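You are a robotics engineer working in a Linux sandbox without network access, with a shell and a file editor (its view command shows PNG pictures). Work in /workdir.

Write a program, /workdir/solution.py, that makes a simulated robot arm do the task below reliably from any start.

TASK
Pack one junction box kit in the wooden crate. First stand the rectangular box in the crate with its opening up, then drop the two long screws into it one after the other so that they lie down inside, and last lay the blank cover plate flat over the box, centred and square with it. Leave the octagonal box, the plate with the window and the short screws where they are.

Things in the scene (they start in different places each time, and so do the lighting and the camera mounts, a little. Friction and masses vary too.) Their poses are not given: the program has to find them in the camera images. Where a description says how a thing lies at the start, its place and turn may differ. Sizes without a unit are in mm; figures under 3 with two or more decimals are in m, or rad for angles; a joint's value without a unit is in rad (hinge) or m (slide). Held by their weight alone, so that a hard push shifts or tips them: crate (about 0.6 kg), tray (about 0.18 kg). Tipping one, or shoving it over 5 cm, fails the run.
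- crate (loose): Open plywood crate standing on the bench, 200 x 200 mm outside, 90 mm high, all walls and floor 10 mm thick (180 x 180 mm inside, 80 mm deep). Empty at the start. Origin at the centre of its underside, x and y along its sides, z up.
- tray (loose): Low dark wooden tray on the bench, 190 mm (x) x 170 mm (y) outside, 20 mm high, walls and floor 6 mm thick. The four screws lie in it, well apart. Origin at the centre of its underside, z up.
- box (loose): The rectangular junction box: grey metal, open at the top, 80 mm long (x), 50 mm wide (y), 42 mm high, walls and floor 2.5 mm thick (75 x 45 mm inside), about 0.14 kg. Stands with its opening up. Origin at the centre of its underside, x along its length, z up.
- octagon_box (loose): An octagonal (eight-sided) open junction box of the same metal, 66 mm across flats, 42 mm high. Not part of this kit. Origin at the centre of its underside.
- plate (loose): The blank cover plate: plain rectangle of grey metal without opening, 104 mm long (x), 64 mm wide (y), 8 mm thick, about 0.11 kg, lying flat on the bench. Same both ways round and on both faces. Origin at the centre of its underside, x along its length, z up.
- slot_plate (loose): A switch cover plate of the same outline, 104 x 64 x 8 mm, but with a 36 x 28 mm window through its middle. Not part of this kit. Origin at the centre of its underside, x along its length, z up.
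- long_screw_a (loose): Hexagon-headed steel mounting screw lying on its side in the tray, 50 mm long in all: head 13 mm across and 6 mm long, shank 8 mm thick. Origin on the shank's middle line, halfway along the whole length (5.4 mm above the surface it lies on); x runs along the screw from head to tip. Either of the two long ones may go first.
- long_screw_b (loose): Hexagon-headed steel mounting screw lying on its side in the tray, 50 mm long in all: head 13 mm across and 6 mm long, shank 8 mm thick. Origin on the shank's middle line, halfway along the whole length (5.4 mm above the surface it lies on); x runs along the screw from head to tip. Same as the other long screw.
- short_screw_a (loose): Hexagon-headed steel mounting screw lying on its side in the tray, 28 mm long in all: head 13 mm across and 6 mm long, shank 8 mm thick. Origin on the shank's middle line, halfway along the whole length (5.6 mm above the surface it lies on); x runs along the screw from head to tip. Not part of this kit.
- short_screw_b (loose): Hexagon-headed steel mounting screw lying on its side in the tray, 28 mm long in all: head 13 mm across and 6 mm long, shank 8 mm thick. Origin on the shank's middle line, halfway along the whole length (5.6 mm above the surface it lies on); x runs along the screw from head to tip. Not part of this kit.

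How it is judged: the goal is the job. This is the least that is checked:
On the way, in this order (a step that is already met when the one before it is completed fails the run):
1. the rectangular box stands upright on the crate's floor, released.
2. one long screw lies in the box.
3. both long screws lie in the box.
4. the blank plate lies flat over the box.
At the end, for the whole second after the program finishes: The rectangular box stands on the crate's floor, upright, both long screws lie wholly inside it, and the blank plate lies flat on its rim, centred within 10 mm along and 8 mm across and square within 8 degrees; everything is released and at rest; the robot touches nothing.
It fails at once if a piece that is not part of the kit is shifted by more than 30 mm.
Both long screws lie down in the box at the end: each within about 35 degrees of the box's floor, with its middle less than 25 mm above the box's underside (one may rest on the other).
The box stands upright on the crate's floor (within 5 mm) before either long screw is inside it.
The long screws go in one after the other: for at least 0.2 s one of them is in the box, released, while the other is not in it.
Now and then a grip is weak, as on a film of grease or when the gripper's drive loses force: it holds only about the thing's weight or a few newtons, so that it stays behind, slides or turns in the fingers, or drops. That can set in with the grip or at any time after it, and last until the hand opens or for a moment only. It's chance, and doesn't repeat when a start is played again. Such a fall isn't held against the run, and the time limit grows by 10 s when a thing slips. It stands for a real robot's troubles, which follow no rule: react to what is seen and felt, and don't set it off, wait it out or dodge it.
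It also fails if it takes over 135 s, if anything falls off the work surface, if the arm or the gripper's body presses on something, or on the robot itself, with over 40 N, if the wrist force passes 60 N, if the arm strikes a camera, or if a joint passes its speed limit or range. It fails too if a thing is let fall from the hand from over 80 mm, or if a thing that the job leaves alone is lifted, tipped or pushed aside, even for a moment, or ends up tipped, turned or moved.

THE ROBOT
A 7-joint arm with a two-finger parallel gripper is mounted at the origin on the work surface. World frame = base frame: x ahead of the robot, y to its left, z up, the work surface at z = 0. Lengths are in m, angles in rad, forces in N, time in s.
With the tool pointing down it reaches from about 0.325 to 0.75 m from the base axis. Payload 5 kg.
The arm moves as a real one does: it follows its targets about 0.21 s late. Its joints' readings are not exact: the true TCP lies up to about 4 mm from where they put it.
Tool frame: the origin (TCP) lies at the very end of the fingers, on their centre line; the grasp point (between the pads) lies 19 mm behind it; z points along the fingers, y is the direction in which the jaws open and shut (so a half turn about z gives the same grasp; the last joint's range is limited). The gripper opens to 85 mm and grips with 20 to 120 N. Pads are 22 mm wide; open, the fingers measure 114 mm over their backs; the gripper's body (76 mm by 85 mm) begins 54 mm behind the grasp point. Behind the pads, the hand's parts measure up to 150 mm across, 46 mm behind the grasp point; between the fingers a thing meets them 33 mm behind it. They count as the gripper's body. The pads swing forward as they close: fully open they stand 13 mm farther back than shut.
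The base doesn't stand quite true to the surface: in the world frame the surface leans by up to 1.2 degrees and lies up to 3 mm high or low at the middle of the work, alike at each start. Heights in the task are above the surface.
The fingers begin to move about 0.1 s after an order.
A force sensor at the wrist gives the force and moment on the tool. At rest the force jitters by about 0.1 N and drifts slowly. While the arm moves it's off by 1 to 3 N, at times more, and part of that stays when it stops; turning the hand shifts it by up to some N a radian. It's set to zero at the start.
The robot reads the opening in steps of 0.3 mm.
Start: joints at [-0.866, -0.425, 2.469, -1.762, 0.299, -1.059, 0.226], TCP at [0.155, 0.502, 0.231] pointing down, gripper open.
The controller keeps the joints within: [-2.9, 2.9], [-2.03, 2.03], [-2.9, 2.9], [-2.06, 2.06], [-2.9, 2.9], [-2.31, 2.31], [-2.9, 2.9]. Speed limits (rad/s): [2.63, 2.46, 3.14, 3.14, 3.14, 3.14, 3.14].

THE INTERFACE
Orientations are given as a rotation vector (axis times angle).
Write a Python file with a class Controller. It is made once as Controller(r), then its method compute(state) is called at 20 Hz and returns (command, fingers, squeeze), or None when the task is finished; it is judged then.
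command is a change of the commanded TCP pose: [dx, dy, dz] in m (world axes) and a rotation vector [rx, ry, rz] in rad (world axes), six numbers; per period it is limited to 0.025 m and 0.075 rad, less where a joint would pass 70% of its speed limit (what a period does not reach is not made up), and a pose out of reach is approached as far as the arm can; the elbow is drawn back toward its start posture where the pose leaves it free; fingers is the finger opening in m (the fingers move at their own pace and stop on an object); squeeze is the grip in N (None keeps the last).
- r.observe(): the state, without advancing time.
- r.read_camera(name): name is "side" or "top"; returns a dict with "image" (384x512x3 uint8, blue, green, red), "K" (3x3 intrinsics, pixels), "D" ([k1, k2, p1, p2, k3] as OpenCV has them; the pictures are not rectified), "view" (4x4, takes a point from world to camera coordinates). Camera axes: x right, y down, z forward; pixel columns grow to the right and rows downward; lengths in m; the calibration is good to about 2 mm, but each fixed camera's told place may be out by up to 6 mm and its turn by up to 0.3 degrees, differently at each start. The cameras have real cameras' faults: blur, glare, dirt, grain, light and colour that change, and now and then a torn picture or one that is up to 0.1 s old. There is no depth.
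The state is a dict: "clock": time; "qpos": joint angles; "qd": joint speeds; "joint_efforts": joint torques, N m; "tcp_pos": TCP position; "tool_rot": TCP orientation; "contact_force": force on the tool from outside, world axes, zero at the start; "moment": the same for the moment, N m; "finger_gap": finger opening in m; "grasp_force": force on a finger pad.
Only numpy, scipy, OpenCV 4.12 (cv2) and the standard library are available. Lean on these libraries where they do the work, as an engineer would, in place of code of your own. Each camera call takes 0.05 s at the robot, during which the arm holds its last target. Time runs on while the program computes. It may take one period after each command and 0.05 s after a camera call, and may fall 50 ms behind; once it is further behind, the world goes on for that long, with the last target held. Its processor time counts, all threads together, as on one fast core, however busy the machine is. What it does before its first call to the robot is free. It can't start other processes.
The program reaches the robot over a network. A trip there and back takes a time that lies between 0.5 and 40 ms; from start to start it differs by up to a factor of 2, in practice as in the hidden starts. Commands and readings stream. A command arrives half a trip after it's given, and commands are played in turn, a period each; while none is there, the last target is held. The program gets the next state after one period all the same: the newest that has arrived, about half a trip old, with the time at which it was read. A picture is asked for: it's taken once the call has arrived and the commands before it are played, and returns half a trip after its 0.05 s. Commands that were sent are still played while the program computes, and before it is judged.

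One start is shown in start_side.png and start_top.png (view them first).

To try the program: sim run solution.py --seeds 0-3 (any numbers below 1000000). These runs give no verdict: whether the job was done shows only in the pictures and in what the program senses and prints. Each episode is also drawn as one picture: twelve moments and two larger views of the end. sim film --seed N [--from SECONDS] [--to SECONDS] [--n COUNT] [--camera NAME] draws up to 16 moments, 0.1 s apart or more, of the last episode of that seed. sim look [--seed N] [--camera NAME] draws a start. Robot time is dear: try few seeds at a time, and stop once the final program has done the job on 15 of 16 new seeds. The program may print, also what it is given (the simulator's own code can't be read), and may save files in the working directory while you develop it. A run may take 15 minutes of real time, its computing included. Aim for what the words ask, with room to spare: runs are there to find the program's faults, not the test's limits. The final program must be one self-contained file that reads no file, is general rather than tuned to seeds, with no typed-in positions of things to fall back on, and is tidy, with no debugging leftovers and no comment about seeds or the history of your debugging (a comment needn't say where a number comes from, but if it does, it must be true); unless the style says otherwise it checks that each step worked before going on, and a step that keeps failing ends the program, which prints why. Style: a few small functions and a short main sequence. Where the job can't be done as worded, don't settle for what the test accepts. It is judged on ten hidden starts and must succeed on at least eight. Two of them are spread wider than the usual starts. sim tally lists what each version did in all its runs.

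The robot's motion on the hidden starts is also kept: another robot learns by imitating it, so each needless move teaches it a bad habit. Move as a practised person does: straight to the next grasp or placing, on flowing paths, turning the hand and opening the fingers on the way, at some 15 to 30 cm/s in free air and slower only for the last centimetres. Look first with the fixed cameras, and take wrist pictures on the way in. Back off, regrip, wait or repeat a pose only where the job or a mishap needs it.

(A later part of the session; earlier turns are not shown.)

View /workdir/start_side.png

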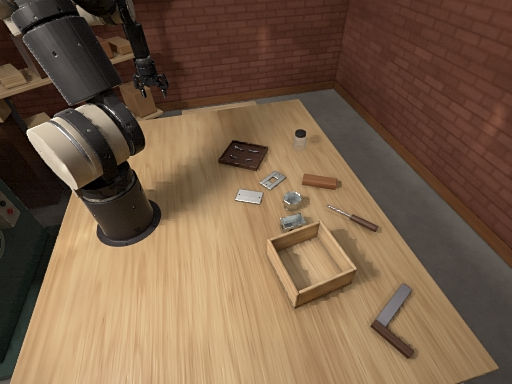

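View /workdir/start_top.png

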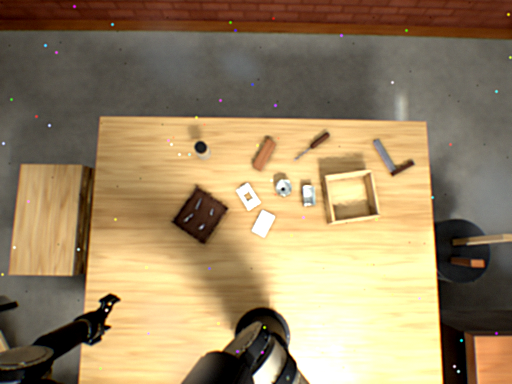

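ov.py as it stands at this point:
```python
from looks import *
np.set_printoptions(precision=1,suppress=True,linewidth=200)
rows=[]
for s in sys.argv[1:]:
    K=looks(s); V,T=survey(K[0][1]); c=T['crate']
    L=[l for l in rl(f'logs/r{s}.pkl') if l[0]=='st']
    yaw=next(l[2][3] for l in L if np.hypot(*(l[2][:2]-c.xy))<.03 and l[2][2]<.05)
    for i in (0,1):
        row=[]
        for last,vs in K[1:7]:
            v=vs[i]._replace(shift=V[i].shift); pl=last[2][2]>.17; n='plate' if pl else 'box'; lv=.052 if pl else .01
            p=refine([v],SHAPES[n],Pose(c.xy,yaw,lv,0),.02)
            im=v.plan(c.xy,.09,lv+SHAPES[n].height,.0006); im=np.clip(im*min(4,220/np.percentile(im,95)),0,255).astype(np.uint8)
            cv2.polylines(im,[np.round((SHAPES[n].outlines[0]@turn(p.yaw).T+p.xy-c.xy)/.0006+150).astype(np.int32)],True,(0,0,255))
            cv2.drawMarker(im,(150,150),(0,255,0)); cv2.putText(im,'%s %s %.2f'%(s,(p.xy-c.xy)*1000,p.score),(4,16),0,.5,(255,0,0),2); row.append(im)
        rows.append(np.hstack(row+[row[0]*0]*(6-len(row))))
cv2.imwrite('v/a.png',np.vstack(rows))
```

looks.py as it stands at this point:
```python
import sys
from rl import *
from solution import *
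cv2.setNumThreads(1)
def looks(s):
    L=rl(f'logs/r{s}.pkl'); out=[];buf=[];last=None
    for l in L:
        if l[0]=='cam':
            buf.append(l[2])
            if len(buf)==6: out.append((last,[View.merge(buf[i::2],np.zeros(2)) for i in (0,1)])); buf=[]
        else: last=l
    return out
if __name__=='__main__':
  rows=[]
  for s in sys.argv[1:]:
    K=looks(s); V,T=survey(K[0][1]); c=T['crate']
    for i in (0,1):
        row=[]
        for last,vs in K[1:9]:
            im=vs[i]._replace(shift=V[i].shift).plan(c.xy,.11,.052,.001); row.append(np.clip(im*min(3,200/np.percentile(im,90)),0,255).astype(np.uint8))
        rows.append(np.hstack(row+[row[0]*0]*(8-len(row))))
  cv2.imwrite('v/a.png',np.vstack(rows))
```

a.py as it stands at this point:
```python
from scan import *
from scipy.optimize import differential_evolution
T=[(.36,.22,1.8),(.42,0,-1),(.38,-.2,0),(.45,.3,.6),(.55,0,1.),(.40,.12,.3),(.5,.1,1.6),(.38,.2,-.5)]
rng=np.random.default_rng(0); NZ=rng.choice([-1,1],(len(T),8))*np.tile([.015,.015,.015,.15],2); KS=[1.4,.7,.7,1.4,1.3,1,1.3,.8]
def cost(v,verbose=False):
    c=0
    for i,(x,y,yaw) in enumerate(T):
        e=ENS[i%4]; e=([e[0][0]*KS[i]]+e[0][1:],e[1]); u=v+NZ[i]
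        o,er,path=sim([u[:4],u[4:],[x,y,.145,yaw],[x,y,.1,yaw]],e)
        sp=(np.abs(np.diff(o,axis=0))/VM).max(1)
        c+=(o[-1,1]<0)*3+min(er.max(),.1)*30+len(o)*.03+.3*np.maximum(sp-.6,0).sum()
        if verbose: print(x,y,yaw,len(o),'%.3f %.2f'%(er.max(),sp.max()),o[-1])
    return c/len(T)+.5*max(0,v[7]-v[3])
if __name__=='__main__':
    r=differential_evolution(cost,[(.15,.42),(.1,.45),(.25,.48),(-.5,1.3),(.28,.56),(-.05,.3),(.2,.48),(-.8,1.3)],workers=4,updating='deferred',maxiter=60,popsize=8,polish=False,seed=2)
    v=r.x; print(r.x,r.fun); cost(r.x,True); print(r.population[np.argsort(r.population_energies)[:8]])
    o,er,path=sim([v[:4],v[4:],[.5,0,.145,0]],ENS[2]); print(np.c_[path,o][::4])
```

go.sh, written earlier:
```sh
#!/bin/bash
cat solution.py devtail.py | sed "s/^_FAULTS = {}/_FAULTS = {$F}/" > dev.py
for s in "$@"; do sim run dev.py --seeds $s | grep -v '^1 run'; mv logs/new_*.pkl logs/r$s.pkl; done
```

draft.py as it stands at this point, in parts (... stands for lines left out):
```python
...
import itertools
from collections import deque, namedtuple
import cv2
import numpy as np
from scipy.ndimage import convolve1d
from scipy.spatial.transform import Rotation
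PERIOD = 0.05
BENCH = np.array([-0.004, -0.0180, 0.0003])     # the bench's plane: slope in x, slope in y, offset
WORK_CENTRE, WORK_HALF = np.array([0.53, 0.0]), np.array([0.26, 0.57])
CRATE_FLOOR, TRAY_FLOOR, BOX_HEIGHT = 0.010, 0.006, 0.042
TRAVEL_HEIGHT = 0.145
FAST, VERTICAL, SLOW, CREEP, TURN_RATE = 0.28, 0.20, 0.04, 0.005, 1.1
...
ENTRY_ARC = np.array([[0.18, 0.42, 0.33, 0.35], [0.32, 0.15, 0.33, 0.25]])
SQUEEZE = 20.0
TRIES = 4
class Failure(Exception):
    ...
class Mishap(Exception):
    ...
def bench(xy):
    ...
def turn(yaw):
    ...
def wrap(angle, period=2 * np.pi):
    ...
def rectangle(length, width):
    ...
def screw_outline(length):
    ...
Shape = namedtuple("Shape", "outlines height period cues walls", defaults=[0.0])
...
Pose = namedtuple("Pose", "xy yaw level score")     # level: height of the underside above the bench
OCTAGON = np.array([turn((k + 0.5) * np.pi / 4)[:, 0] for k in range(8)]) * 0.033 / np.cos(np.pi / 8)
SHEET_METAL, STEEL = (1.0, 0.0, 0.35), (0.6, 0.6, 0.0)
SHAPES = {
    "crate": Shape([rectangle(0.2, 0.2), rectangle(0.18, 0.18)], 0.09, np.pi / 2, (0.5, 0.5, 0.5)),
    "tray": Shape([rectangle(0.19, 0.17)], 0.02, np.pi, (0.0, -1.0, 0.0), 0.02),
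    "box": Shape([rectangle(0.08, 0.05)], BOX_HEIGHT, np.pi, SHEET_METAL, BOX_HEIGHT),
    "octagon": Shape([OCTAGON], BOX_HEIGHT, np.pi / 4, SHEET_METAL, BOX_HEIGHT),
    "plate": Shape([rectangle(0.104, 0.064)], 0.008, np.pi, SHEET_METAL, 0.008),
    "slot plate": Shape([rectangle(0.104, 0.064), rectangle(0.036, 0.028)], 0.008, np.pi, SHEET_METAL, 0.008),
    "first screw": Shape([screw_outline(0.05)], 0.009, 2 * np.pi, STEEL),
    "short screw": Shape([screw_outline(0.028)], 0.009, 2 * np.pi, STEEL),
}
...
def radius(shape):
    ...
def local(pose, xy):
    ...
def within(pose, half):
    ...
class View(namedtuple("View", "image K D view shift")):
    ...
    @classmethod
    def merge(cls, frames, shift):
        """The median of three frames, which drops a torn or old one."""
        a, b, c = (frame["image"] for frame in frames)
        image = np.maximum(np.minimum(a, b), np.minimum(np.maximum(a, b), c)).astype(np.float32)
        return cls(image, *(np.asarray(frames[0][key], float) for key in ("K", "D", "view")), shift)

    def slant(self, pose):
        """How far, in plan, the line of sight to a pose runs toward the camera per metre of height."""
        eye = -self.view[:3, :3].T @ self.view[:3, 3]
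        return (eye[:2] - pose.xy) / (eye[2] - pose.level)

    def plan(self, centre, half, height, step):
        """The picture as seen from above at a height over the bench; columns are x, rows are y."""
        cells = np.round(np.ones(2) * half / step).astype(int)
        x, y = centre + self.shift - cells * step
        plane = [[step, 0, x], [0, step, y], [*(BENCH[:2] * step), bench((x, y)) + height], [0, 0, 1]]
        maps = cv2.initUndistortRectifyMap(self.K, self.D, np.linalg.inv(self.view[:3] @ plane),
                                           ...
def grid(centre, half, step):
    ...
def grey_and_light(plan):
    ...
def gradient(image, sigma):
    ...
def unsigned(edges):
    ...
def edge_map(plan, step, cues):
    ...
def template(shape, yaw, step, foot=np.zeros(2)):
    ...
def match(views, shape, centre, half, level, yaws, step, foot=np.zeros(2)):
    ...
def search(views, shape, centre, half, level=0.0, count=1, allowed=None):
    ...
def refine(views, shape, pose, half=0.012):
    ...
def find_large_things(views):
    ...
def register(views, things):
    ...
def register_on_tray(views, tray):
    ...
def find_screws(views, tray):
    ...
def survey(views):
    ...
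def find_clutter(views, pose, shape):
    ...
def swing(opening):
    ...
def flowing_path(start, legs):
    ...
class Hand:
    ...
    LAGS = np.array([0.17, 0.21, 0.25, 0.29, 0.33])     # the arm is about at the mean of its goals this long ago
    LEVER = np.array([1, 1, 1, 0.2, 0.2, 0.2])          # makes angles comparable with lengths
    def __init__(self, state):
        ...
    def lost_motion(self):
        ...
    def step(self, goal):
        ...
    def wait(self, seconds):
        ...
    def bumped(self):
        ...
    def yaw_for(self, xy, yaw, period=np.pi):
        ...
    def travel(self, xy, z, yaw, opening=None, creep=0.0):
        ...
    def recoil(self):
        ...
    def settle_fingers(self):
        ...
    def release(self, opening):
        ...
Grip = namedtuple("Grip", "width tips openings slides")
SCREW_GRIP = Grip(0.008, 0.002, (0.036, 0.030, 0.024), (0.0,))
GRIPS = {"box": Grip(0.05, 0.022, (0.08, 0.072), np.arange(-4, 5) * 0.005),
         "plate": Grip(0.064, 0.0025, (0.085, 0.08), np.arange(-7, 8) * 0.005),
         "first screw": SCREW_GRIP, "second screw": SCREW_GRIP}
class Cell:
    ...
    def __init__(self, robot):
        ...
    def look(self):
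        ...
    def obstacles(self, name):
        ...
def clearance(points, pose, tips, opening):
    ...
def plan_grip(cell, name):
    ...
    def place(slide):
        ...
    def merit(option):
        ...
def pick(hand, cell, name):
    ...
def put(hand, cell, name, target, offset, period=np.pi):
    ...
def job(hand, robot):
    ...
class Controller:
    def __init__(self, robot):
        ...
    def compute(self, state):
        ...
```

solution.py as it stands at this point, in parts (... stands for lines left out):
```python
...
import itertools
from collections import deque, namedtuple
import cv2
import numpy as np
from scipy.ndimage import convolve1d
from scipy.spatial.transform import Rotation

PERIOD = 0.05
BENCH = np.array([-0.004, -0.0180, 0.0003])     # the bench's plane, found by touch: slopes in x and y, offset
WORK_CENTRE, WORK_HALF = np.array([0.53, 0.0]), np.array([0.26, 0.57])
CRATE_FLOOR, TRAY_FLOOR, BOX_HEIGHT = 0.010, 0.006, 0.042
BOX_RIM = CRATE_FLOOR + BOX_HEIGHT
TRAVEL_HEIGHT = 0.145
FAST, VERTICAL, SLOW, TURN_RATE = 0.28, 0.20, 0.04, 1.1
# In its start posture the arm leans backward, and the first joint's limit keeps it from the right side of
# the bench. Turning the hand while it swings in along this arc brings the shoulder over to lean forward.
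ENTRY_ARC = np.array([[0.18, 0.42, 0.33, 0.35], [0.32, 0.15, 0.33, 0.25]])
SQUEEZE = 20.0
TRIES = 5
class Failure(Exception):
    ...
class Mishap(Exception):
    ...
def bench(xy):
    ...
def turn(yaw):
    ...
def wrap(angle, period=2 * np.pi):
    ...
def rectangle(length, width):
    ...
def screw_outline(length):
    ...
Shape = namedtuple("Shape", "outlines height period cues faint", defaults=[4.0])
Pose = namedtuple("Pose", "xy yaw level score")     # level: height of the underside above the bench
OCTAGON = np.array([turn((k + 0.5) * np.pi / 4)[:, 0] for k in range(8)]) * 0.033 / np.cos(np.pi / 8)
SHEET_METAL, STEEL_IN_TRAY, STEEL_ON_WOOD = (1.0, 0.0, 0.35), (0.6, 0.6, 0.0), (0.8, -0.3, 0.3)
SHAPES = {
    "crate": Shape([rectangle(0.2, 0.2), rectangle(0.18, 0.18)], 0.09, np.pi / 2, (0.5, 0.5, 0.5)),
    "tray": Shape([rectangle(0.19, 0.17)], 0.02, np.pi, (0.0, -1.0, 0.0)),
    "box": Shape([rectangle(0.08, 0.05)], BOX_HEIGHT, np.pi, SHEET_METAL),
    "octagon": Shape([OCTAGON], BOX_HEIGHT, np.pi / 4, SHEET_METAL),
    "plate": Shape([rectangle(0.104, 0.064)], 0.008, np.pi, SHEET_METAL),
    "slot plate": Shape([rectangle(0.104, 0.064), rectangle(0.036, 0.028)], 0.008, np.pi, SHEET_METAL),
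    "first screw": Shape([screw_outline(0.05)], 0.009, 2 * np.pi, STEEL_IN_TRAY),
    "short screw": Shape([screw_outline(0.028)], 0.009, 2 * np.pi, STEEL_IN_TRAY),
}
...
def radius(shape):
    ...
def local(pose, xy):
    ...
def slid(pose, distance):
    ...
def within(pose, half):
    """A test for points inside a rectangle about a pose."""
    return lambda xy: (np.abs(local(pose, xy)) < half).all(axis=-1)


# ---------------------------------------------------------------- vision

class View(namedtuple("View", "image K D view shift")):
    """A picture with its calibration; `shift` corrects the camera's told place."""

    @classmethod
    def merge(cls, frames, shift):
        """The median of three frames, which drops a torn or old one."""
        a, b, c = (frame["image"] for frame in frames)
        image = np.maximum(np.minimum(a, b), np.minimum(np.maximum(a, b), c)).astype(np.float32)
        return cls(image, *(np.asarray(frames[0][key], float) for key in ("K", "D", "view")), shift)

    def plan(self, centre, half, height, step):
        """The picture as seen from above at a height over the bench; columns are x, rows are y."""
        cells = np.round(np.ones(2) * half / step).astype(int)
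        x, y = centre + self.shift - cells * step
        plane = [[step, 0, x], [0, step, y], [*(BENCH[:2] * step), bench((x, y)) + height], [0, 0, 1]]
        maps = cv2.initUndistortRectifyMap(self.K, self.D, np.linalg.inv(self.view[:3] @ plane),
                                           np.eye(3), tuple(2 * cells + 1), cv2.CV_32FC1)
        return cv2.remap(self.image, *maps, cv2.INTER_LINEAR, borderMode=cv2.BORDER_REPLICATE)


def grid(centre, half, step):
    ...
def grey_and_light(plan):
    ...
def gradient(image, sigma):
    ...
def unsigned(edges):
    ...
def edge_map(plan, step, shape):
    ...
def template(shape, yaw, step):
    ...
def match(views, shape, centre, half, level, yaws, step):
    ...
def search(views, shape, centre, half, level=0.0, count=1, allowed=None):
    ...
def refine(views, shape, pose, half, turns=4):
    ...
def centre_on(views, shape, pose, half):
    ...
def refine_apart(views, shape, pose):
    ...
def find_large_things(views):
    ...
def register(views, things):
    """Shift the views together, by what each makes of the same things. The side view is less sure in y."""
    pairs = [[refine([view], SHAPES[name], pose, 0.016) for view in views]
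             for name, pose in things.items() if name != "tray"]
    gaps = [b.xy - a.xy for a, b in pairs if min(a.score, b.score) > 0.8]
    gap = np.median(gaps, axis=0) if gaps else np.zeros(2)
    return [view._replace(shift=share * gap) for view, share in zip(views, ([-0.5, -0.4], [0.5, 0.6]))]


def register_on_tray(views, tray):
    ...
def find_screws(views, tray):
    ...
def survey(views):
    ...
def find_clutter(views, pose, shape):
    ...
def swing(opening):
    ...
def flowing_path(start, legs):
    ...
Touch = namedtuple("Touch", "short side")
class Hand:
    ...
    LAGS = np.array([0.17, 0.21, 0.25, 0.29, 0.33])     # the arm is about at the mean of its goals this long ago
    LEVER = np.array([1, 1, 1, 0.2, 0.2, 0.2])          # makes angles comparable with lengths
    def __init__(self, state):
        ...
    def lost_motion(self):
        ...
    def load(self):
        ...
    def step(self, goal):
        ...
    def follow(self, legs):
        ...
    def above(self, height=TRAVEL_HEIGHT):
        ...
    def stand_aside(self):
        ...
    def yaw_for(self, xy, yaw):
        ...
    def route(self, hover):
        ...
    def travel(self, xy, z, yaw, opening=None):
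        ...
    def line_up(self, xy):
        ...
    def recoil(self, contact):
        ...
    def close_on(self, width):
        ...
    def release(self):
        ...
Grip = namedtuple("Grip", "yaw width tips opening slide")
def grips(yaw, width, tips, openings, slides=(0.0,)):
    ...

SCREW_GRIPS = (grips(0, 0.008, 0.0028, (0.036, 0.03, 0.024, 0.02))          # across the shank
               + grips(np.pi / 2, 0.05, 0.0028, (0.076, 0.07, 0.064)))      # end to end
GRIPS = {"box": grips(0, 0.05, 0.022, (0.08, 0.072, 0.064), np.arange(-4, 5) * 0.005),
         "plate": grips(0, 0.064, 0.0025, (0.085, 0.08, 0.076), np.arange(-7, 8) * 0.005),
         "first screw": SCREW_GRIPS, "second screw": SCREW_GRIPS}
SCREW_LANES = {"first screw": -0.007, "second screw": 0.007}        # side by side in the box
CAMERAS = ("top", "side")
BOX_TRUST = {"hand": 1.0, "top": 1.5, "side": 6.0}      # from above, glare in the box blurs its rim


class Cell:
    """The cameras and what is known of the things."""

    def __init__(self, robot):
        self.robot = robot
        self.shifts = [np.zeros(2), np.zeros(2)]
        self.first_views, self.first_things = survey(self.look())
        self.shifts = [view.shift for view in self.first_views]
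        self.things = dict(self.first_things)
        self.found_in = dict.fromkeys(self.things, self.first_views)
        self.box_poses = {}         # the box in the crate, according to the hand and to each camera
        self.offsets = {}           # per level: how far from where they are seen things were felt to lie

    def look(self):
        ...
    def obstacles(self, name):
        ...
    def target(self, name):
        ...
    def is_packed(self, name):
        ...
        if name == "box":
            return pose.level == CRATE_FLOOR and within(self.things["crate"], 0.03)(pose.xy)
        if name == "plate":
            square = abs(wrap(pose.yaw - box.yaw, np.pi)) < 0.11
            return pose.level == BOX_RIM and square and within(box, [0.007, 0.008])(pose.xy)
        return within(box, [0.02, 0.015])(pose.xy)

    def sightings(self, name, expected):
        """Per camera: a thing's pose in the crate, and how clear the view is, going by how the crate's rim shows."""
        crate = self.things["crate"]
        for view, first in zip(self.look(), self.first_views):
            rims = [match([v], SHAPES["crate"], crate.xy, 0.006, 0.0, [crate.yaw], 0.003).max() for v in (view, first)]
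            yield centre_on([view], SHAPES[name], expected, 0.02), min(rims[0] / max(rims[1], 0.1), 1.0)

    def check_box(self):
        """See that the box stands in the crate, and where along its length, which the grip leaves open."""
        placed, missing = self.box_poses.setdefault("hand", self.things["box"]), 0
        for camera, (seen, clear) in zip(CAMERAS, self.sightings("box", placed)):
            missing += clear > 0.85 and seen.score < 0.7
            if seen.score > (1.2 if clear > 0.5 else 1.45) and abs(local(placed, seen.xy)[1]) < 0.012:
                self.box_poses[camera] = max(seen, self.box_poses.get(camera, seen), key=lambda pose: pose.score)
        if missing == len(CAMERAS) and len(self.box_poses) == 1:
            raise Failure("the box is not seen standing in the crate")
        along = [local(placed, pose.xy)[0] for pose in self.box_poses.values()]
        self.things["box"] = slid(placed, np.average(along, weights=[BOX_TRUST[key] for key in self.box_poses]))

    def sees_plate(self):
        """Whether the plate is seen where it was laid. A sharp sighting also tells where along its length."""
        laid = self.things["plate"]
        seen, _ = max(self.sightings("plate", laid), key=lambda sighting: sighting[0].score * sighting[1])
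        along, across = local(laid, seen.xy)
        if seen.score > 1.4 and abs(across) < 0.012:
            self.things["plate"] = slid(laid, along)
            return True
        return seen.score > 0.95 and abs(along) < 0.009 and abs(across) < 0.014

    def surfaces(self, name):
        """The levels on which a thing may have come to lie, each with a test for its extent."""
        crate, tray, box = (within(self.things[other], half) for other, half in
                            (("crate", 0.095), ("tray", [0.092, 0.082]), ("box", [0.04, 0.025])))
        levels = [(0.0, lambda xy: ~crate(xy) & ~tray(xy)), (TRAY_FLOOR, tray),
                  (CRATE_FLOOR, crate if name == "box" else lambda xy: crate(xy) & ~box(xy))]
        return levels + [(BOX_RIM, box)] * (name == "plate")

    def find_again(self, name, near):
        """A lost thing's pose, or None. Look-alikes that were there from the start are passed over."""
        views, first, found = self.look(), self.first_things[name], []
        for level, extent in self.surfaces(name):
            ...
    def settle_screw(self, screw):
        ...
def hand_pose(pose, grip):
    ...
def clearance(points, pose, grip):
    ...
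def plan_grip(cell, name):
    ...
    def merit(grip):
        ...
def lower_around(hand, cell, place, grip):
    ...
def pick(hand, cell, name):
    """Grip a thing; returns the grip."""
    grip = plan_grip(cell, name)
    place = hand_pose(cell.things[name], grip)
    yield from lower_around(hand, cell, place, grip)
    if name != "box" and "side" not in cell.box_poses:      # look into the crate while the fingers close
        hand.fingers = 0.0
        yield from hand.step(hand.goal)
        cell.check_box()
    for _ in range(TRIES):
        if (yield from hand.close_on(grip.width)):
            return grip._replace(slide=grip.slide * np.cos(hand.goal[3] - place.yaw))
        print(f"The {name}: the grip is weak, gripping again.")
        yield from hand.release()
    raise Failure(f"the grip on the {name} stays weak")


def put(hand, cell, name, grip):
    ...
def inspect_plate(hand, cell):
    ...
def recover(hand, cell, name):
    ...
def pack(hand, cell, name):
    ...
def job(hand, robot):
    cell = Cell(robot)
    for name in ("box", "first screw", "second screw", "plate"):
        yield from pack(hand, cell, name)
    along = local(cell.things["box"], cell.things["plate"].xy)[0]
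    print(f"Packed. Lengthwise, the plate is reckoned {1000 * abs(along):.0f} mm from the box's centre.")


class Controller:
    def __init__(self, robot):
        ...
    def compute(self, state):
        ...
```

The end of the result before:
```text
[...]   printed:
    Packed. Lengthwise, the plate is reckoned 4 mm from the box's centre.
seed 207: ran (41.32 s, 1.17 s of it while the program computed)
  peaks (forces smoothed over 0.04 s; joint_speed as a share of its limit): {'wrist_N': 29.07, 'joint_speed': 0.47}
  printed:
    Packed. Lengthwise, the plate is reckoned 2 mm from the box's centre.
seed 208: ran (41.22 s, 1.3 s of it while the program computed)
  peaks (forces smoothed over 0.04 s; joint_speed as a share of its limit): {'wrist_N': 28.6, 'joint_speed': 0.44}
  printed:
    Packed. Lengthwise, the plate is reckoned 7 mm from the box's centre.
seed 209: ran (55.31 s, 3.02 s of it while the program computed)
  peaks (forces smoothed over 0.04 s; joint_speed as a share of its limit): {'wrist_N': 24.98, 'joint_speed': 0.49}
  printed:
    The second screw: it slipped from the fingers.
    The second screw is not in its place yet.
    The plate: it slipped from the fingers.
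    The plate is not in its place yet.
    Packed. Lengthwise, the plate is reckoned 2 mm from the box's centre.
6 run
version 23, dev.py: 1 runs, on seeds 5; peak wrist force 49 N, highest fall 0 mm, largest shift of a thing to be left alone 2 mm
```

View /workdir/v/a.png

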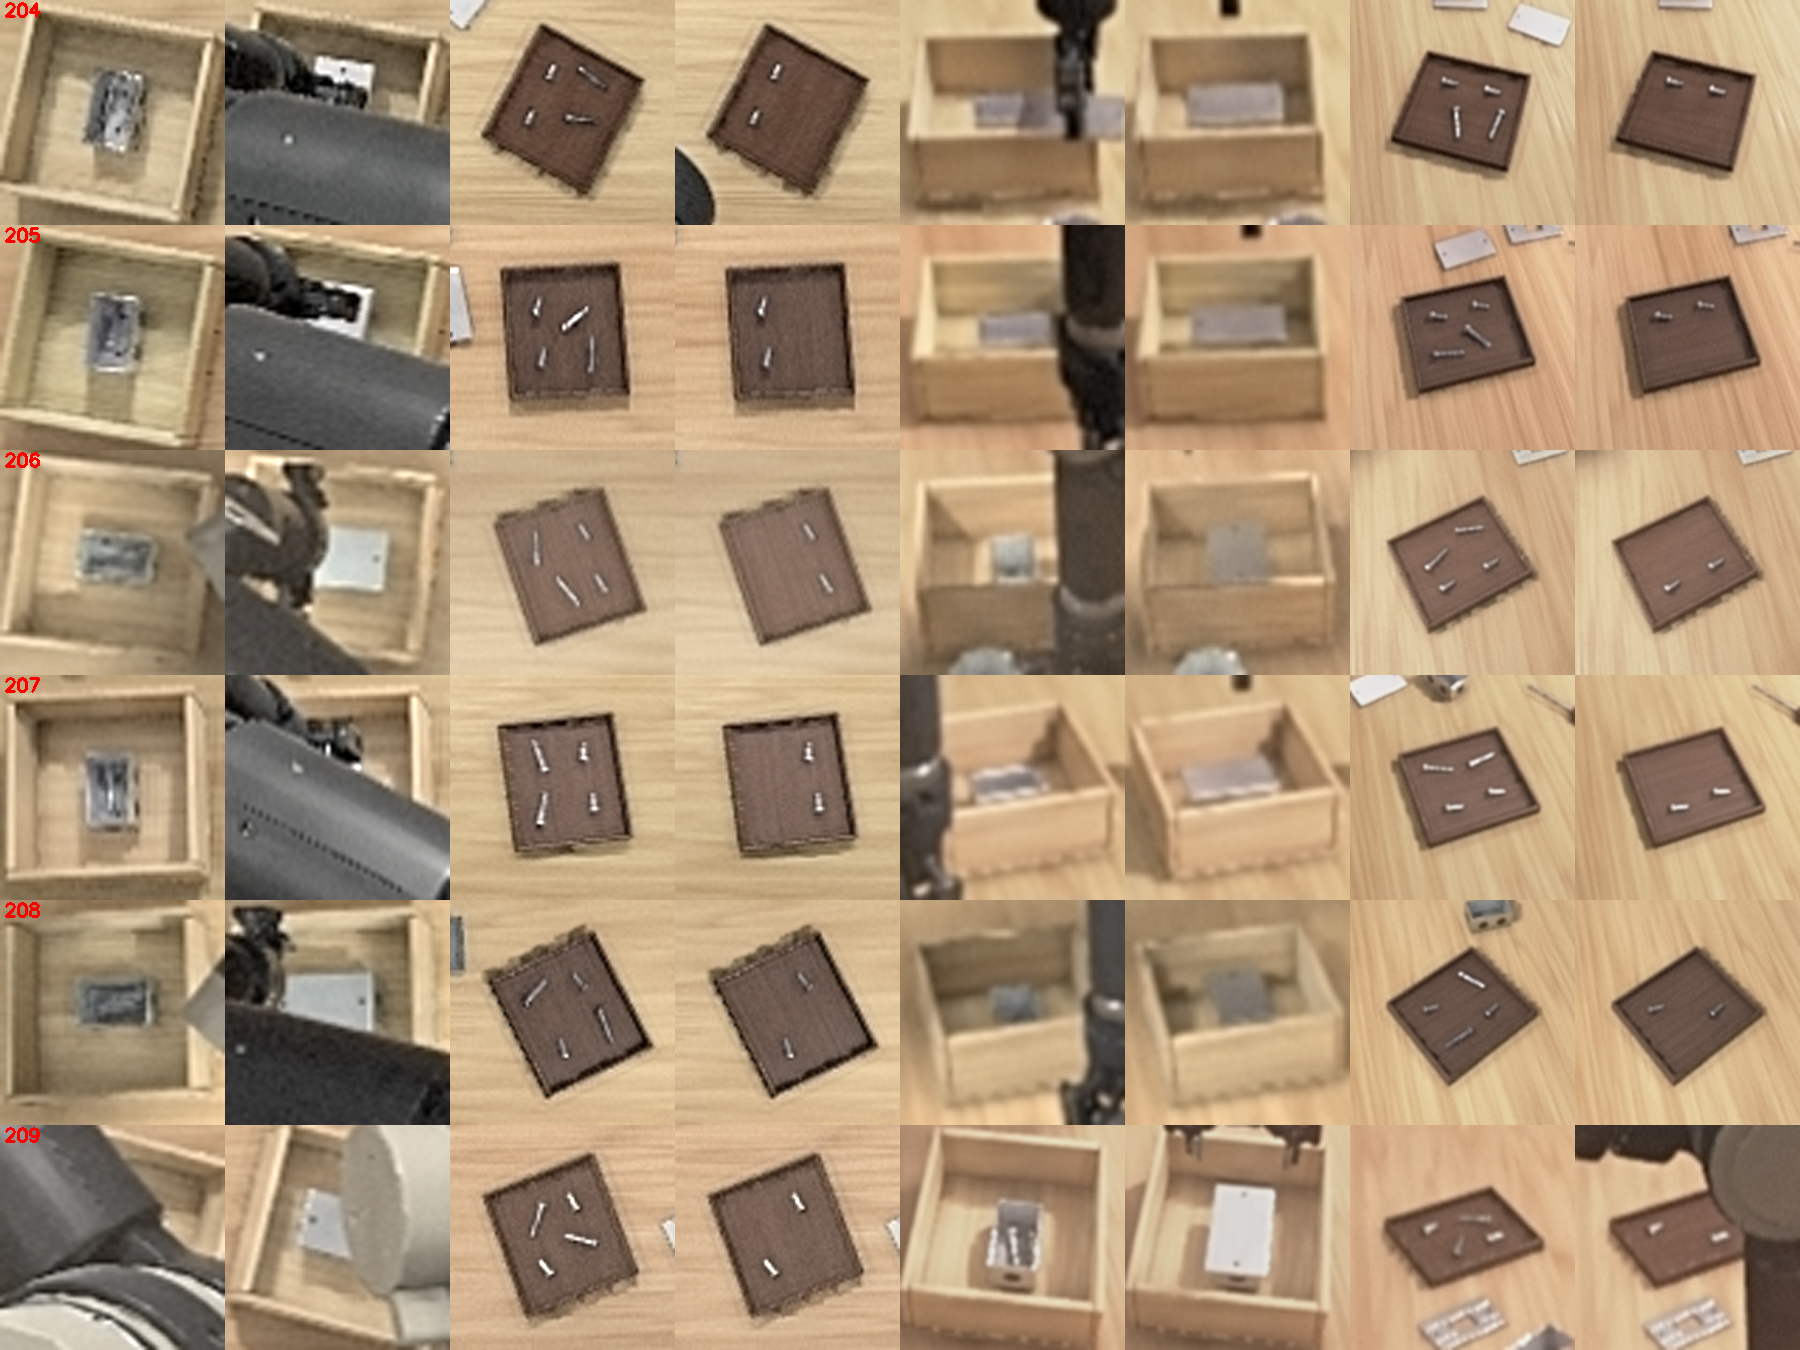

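```bash
cd /workdir && F="" ./go.sh 208; python ov.py 208
```

View /workdir/v/a.png

```text
seed 208: ran (41.13 s, 1.22 s of it while the program computed)
  peaks (forces smoothed over 0.04 s; joint_speed as a share of its limit): {'wrist_N': 28.77, 'joint_speed': 0.44}
  printed:
      box along -1.9 {'top': -3.2};  box along -1.9 {'top': -3.2};  box along 7.7 {'top': -3.2, 'side': 11.7};  plate True [5.9 0. ]
    Packed. Lengthwise, the plate is reckoned 6 mm from the box's centre.
seed 208 drawn, picture: /workdir/pics/film_72_208.png
```

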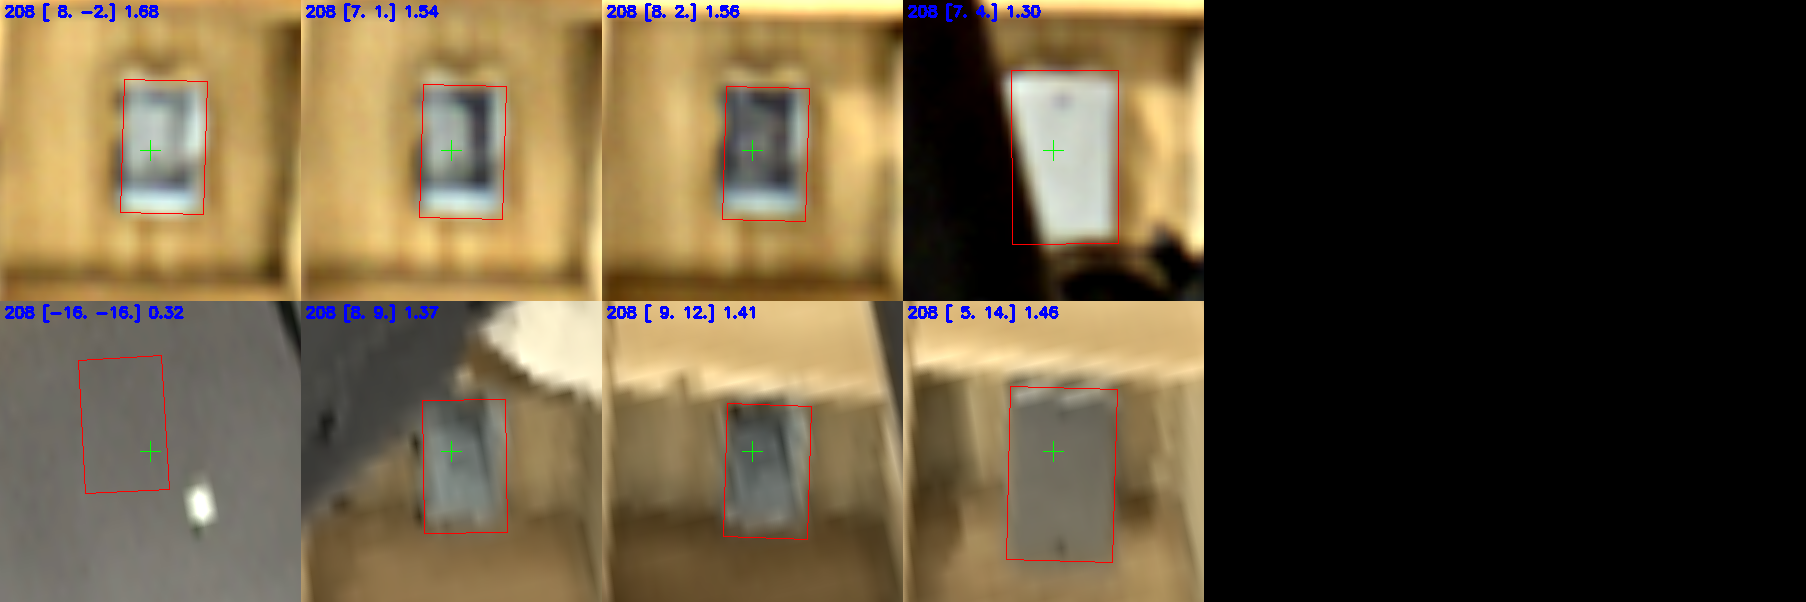

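```bash
cd /workdir && cat > t9.py <<'E'
from looks import *
np.set_printoptions(precision=1,suppress=True,linewidth=200)
for s in (208,0,2,4,17,102,6,1,7,103,903):
    K=looks(s); V,T=survey(K[0][1]); c=T['crate']
    res={n:np.diff([refine([v],SHAPES[n],T[n],.016).xy for v in V],axis=0)[0]*1000 for n in ('crate','box','octagon','plate','slot plate')}
    print(s,c.xy*1000,'gap',(V[1].shift-V[0].shift)*1000,' '.join('%s(%.0f) %s'%(n[:4],T[n].xy[1]*1000,r) for n,r in res.items()))
K=looks(208); V,T=survey(K[0][1]); c=T['crate']; rows=[]
for i in (0,1):
    row=[]
    for k,h in ((0,.09),(3,.09),(3,.052),(4,.06)):
        v=K[k][1][i]._replace(shift=V[i].shift); im=v.plan(c.xy,.13,h,.0006); im=np.clip(im*min(4,220/np.percentile(im,95)),0,255).astype(np.uint8)
        for o in (SHAPES['crate'].outlines if h==.09 else SHAPES['box' if h==.052 else 'plate'].outlines): cv2.polylines(im,[np.round(o@turn(c.yaw+np.pi/2*(abs(wrap(c.yaw,np.pi))<.8)).T/.0006+217).astype(np.int32)],True,(0,0,255))
        row.append(im)
    rows.append(np.hstack(row))
cv2.imwrite('v/a.png',np.vstack(rows))
E
python t9.py
```

View /workdir/v/a.png

```text
208 [484. 327.] gap [4. 4.] crat(327) [0. 4.] box(-165) [ 0. -4.] octa(78) [ 3. -3.] plat(34) [3. 2.] slot(114) [1. 1.]
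0 [432. 427.] gap [-5. -3.] crat(427) [ 0. -2.] box(42) [4. 5.] octa(115) [0. 0.] plat(-52) [ 1. -1.] slot(-44) [ 0. -3.]
2 [498. 431.] gap [5. 5.] crat(431) [-2.  2.] box(-89) [ 0. -1.] octa(-66) [ 1. -1.] plat(24) [-1.  0.] slot(121) [-1.  0.]
4 [542. 225.] gap [-2. -6.] crat(225) [0. 2.] box(-106) [ 1. -1.] octa(65) [-1. -1.] plat(-42) [ 0. -1.] slot(222) [-4. -2.]
17 [532. 368.] gap [ 6. -1.] crat(368) [-4.  0.] box(163) [2. 7.] octa(-116) [-1.  0.] plat(81) [ 1. -3.] slot(-86) [ 0. -3.]
102 [475. 410.] gap [-10. -16.] crat(410) [ 0. -4.] box(115) [5. 1.] octa(-50) [ 2. -3.] plat(-8) [0. 2.] slot(179) [-3. -1.]
6 [599. 390.] gap [3. 9.] crat(390) [2. 8.] box(114) [-3.  6.] octa(-48) [-3. -2.] plat(-102) [ 0. -2.] slot(78) [ 0. -1.]
1 [ 528. -388.] gap [  2. -11.] crat(-388) [ 0. -4.] box(-156) [-3.  1.] octa(52) [-2. -4.] plat(-196) [2. 1.] slot(94) [ 0. -1.]
7 [ 408. -385.] gap [-2.  3.] crat(-385) [0. 0.] box(24) [4. 2.] octa(54) [6. 1.] plat(-129) [0. 0.] slot(-105) [-1. -1.]
103 [ 524. -367.] gap [-5.  5.] crat(-367) [-2. -8.] box(191) [ 0. 15.] octa(117) [-3.  2.] plat(-10) [ 1. -1.] slot(-108) [ 0. -2.]
903 [ 517. -307.] gap [3. 4.] crat(-307) [2. 0.] box(-2) [1. 0.] octa(76) [ 0. -1.] plat(-123) [ 1. -2.] slot(-105) [ 1. -1.]
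```

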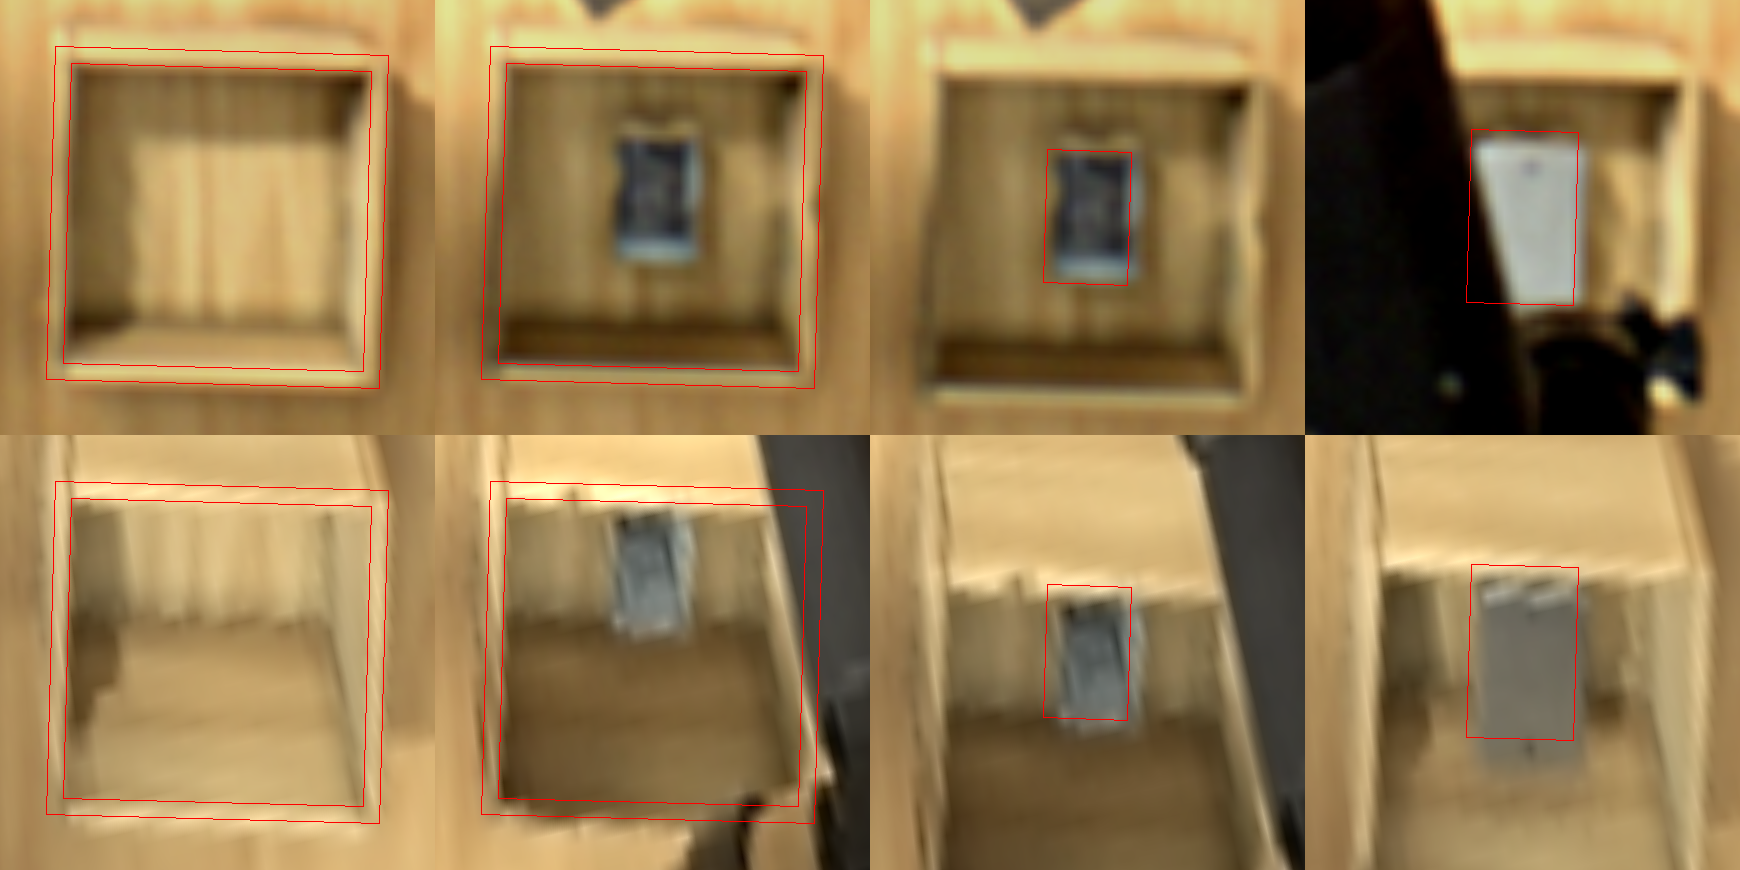

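```bash
cd /workdir && cat > t10.py <<'E'
from looks import *
np.set_printoptions(precision=1,suppress=True,linewidth=200)
A=[];b=[]
for s in (0,1,2,4,5,17,102,103,208,903,906,907):
    K=looks(s); V,T=survey(K[0][1]); c=T['crate']
    L=[l for l in rl(f'logs/r{s}.pkl') if l[0]=='st']
    rel=next(L[i] for i in range(1,len(L)) if L[i][3] and L[i-1][3] and L[i][3][1]>0 and L[i-1][3][1]==0 and np.hypot(*(L[i][2][:2]-c.xy))<.03 and L[i][2][2]<.045 and L[i-1][1]['grasp_force']>10)
    yaw=rel[2][3]; e=Pose(rel[1]['tcp_pos'][:2],yaw,.01,0); per=[[],[]]
    for last,vs in K[1:]:
        if last[1]['clock']<rel[1]['clock']: continue
        for i,(v,w) in enumerate(zip(vs,V)):
            v=v._replace(shift=w.shift); p=centre_on([v],SHAPES['box'],e,.018)
            if p.score>1.4: per[i].append(local(e,p.xy)[1]*1000)
    m=[np.mean(x) for x in per if x]; v=turn(yaw)[:,1]
    print(s,c.xy*1000,v,np.array(m)); A.append(v); b.append(np.mean(m))
A=np.array(A);b=np.array(b); x=np.linalg.lstsq(A,b,rcond=None)[0]; r=b-A@x
print(x,'+-',np.sqrt(np.diag(np.linalg.inv(A.T@A)))*np.sqrt(r@r/(len(b)-2)),'rms before %.1f after %.1f'%(np.sqrt((b**2).mean()),r.std()))
E
python t10.py
```

```text
0 [432. 427.] [-1.   0.3] [-3.6 -1.4]
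1 [ 528. -388.] [-0.3  1. ] [-2.3  1.2]
2 [498. 431.] [-1.   0.2] [-7.9]
4 [542. 225.] [0.2 1. ] [-2.3]
5 [ 452. -279.] [-1.   0.1] [-1.7 -2.7]
17 [532. 368.] [0.1 1. ] [0.4 4. ]
102 [475. 410.] [-1.   0.1] [-2.6 -4.1]
103 [ 524. -367.] [1.  0.2] [3.4 1.2]
208 [484. 327.] [-1. -0.] [-7.  -9.3]
903 [ 517. -307.] [-0.  1.] [-2.8 -1.9]
906 [599. 390.] [0.1 1. ] [1.8 4. ]
Traceback (most recent call last):
  File "/workdir/t10.py", line 7, in <module>
    rel=next(L[i] for i in range(1,len(L)) if L[i][3] and L[i-1][3] and L[i][3][1]>0 and L[i-1][3][1]==0 and np.hypot(*(L[i][2][:2]-c.xy))<.03 and L[i][2][2]<.045 and L[i-1][1]['grasp_force']>10)
StopIteration
```

```bash
cd /workdir && cp solution.py v20.py && python - <<'E'
s=open('solution.py').read()
def rep(a,b):
    global s
    assert s.count(a)==1,(a,s.count(a))
    s=s.replace(a,b)
def between(a,b,new):
    global s
    i=s.index(a); j=s.index(b,i); s=s[:i]+new+s[j:]
rep('''WORK_CENTRE, WORK_HALF =''','''ARM_ERROR = np.array([0.0035, 0.0])             # where the hand is, on average, from where its readings put it
WORK_CENTRE, WORK_HALF =''')
rep("`shift` corrects the camera's told place.","`shift` takes a place from the arm's reckoning to the camera's.")
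rep('''    def plan(self''','''    def slant(self, pose):
        """How far the line of sight to a pose runs along the pose's x axis, per metre of height."""
        eye = -self.view[:3, :3].T @ self.view[:3, 3]
        return local(pose, eye[:2])[0] / (eye[2] - pose.level)

    def plan(self''')
rep('''    return [view._replace(shift=share * gap) for view, share in zip(views, ([-0.5, -0.4], [0.5, 0.6]))]''',
'''    return [view._replace(shift=view.shift + share * gap) for view, share in zip(views, ([-0.5, -0.4], [0.5, 0.6]))]''')
rep('self.shifts = [np.zeros(2), np.zeros(2)]','self.shifts = [ARM_ERROR, ARM_ERROR]')
between('CAMERAS = (','class Cell','''CAMERAS = {"top": 0.003, "side": 0.0015}        # with the error of each in placing a thing that it sees square on

# A thing seen in the crate. along, across: from where it was expected; clear: how free the view is of the arm,
# from 0 to 1; doubt: the likely error of `along`
Sighting = namedtuple("Sighting", "along across score clear doubt")


''')
between('        self.box_poses = {}','        self.offsets','''        self.box_placed = None
        self.box_sightings = [[] for _ in CAMERAS]
''')
between('    def sightings','    def surfaces','''    def sightings(self, name, expected):
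        """Look into the crate with each camera. The crate's rim fades from a view as the arm gets in the way."""
        crate, result = self.things["crate"], []
        for view, first, error in zip(self.look(), self.first_views, CAMERAS.values()):
            rims = [match([v], SHAPES["crate"], crate.xy, 0.006, 0.0, [crate.yaw], 0.003).max() for v in (view, first)]
            seen = centre_on([view], SHAPES[name], expected, 0.02)
            result.append(Sighting(*local(expected, seen.xy), seen.score, min(rims[0] / max(rims[1], 0.1), 1.0),
                                   np.hypot(error, 0.004 * view.slant(expected))))
        return result

    def check_box(self):
        """See that the box stands in the crate, and where along its length, which the grip leaves open."""
        self.box_placed = self.box_placed or self.things["box"]
        sightings = self.sightings("box", self.box_placed)
        for series, seen in zip(self.box_sightings, sightings):
            if seen.score > (1.2 if seen.clear > 0.5 else 1.45) and abs(seen.across) < 0.012:
                series.append(seen)
        if not any(self.box_sightings) and all(seen.clear > 0.85 and seen.score < 0.7 for seen in sightings):
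            raise Failure("the box is not seen standing in the crate")
        guesses = [(np.mean([seen.along for seen in series]), series[0].doubt)
                   for series in self.box_sightings if series]
        along, doubt = np.transpose([(0.0, 0.005), *guesses])       # the first is the place where it was put
        self.things["box"] = slid(self.box_placed, np.average(along, weights=doubt ** -2))

    def sees_plate(self):
        """Whether the plate is seen where it was laid. A sharp sighting also tells where along its length."""
        laid = self.things["plate"]
        seen = max(self.sightings("plate", laid), key=lambda seen: seen.score * seen.clear / seen.doubt)
        if seen.score < 0.95 or abs(seen.across) > 0.014:
            return False
        if seen.score > 1.4 and seen.doubt < 0.004:
            self.things["plate"] = slid(laid, seen.along)
            return True
        return abs(seen.along) < 0.006 + 1.5 * seen.doubt

''')
rep('''if name != "box" and "side" not in cell.box_poses:      # look''','''if name != "box" and place.level != BOX_RIM:        # look''')
between('    along = local(cell.things["box"], cell.things["plate"].xy)[0]','\n\nclass Controller','''    print("The kit is packed.")
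''')
open('solution.py','w').write(s)
d=open('devtail.py').read()
i=d.index('_cb=Cell'); j=d.index('class Controller')
d=d[:i]+'''_sg=Cell.sightings
def _sg2(s,n,e):
    r=_sg(s,n,e); print('  ',n,'exp %.1f'%(1000*local(e._replace(xy=s.things['crate'].xy),e.xy)[0]),' | '.join('%.1f %.1f sc %.2f cl %.2f d %.1f'%(x[0]*1e3,x[1]*1e3,x[2],x[3],x[4]*1e3) for x in r)); return r
Cell.sightings=_sg2
'''+d[j:]
open('devtail.py','w').write(d)
E
awk 'length>120{print FILENAME": "FNR": "length}' solution.py; F="" ./go.sh 208 102
```

```text
seed 208: ran (41.08 s, 1.22 s of it while the program computed)
  peaks (forces smoothed over 0.04 s; joint_speed as a share of its limit): {'wrist_N': 28.08, 'joint_speed': 0.45}
  printed:
       box exp 0.0 -0.1 -3.0 sc 1.74 cl 0.74 d 3.2 | 14.7 -12.4 sc 0.36 cl 0.06 d 5.5
       box exp 0.0 -1.1 -3.0 sc 1.62 cl 0.89 d 3.2 | 9.9 -5.3 sc 1.42 cl 0.49 d 5.5
       box exp 0.0 -2.1 -2.9 sc 1.58 cl 0.83 d 3.2 | 11.9 -5.3 sc 1.56 cl 0.46 d 5.5
       plate exp 1.6 -5.2 -5.9 sc 1.40 cl 0.30 d 3.2 | 9.0 -0.3 sc 1.40 cl 0.97 d 5.8
    The kit is packed.
seed 208 drawn, picture: /workdir/pics/film_73_208.png
seed 102: ran (42.7 s, 1.24 s of it while the program computed)
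  peaks (forces smoothed over 0.04 s; joint_speed as a share of its limit): {'wrist_N': 25.97, 'joint_speed': 0.51}
  printed:
       box exp 0.0 3.0 0.3 sc 1.67 cl 1.00 d 3.3 | 20.1 -16.8 sc 0.18 cl 0.25 d 5.9
       box exp 0.0 2.9 1.3 sc 1.72 cl 1.00 d 3.3 | 16.2 17.0 sc 0.16 cl 0.03 d 5.9
       box exp 0.0 1.9 1.2 sc 1.68 cl 1.00 d 3.3 | 1.0 0.1 sc 1.41 cl 0.31 d 5.9
       plate exp 1.8 -8.8 -2.0 sc 1.46 cl 0.43 d 3.3 | -8.3 2.1 sc 1.23 cl 1.00 d 6.2
    The kit is packed.
seed 102 drawn, picture: /workdir/pics/film_74_102.png
```

```bash
cd /workdir && sed -i 's/if seen.score > 1.4 and seen.doubt < 0.004:/if seen.score > 1.4 and seen.clear > 0.7 and seen.doubt < 0.004:/' solution.py && python ov.py 208 102 && python - <<'E'
import cv2
a=cv2.imread('v/a.png'); cv2.imwrite('v/a.png',a[:,:1204])
E
```

View /workdir/v/a.png

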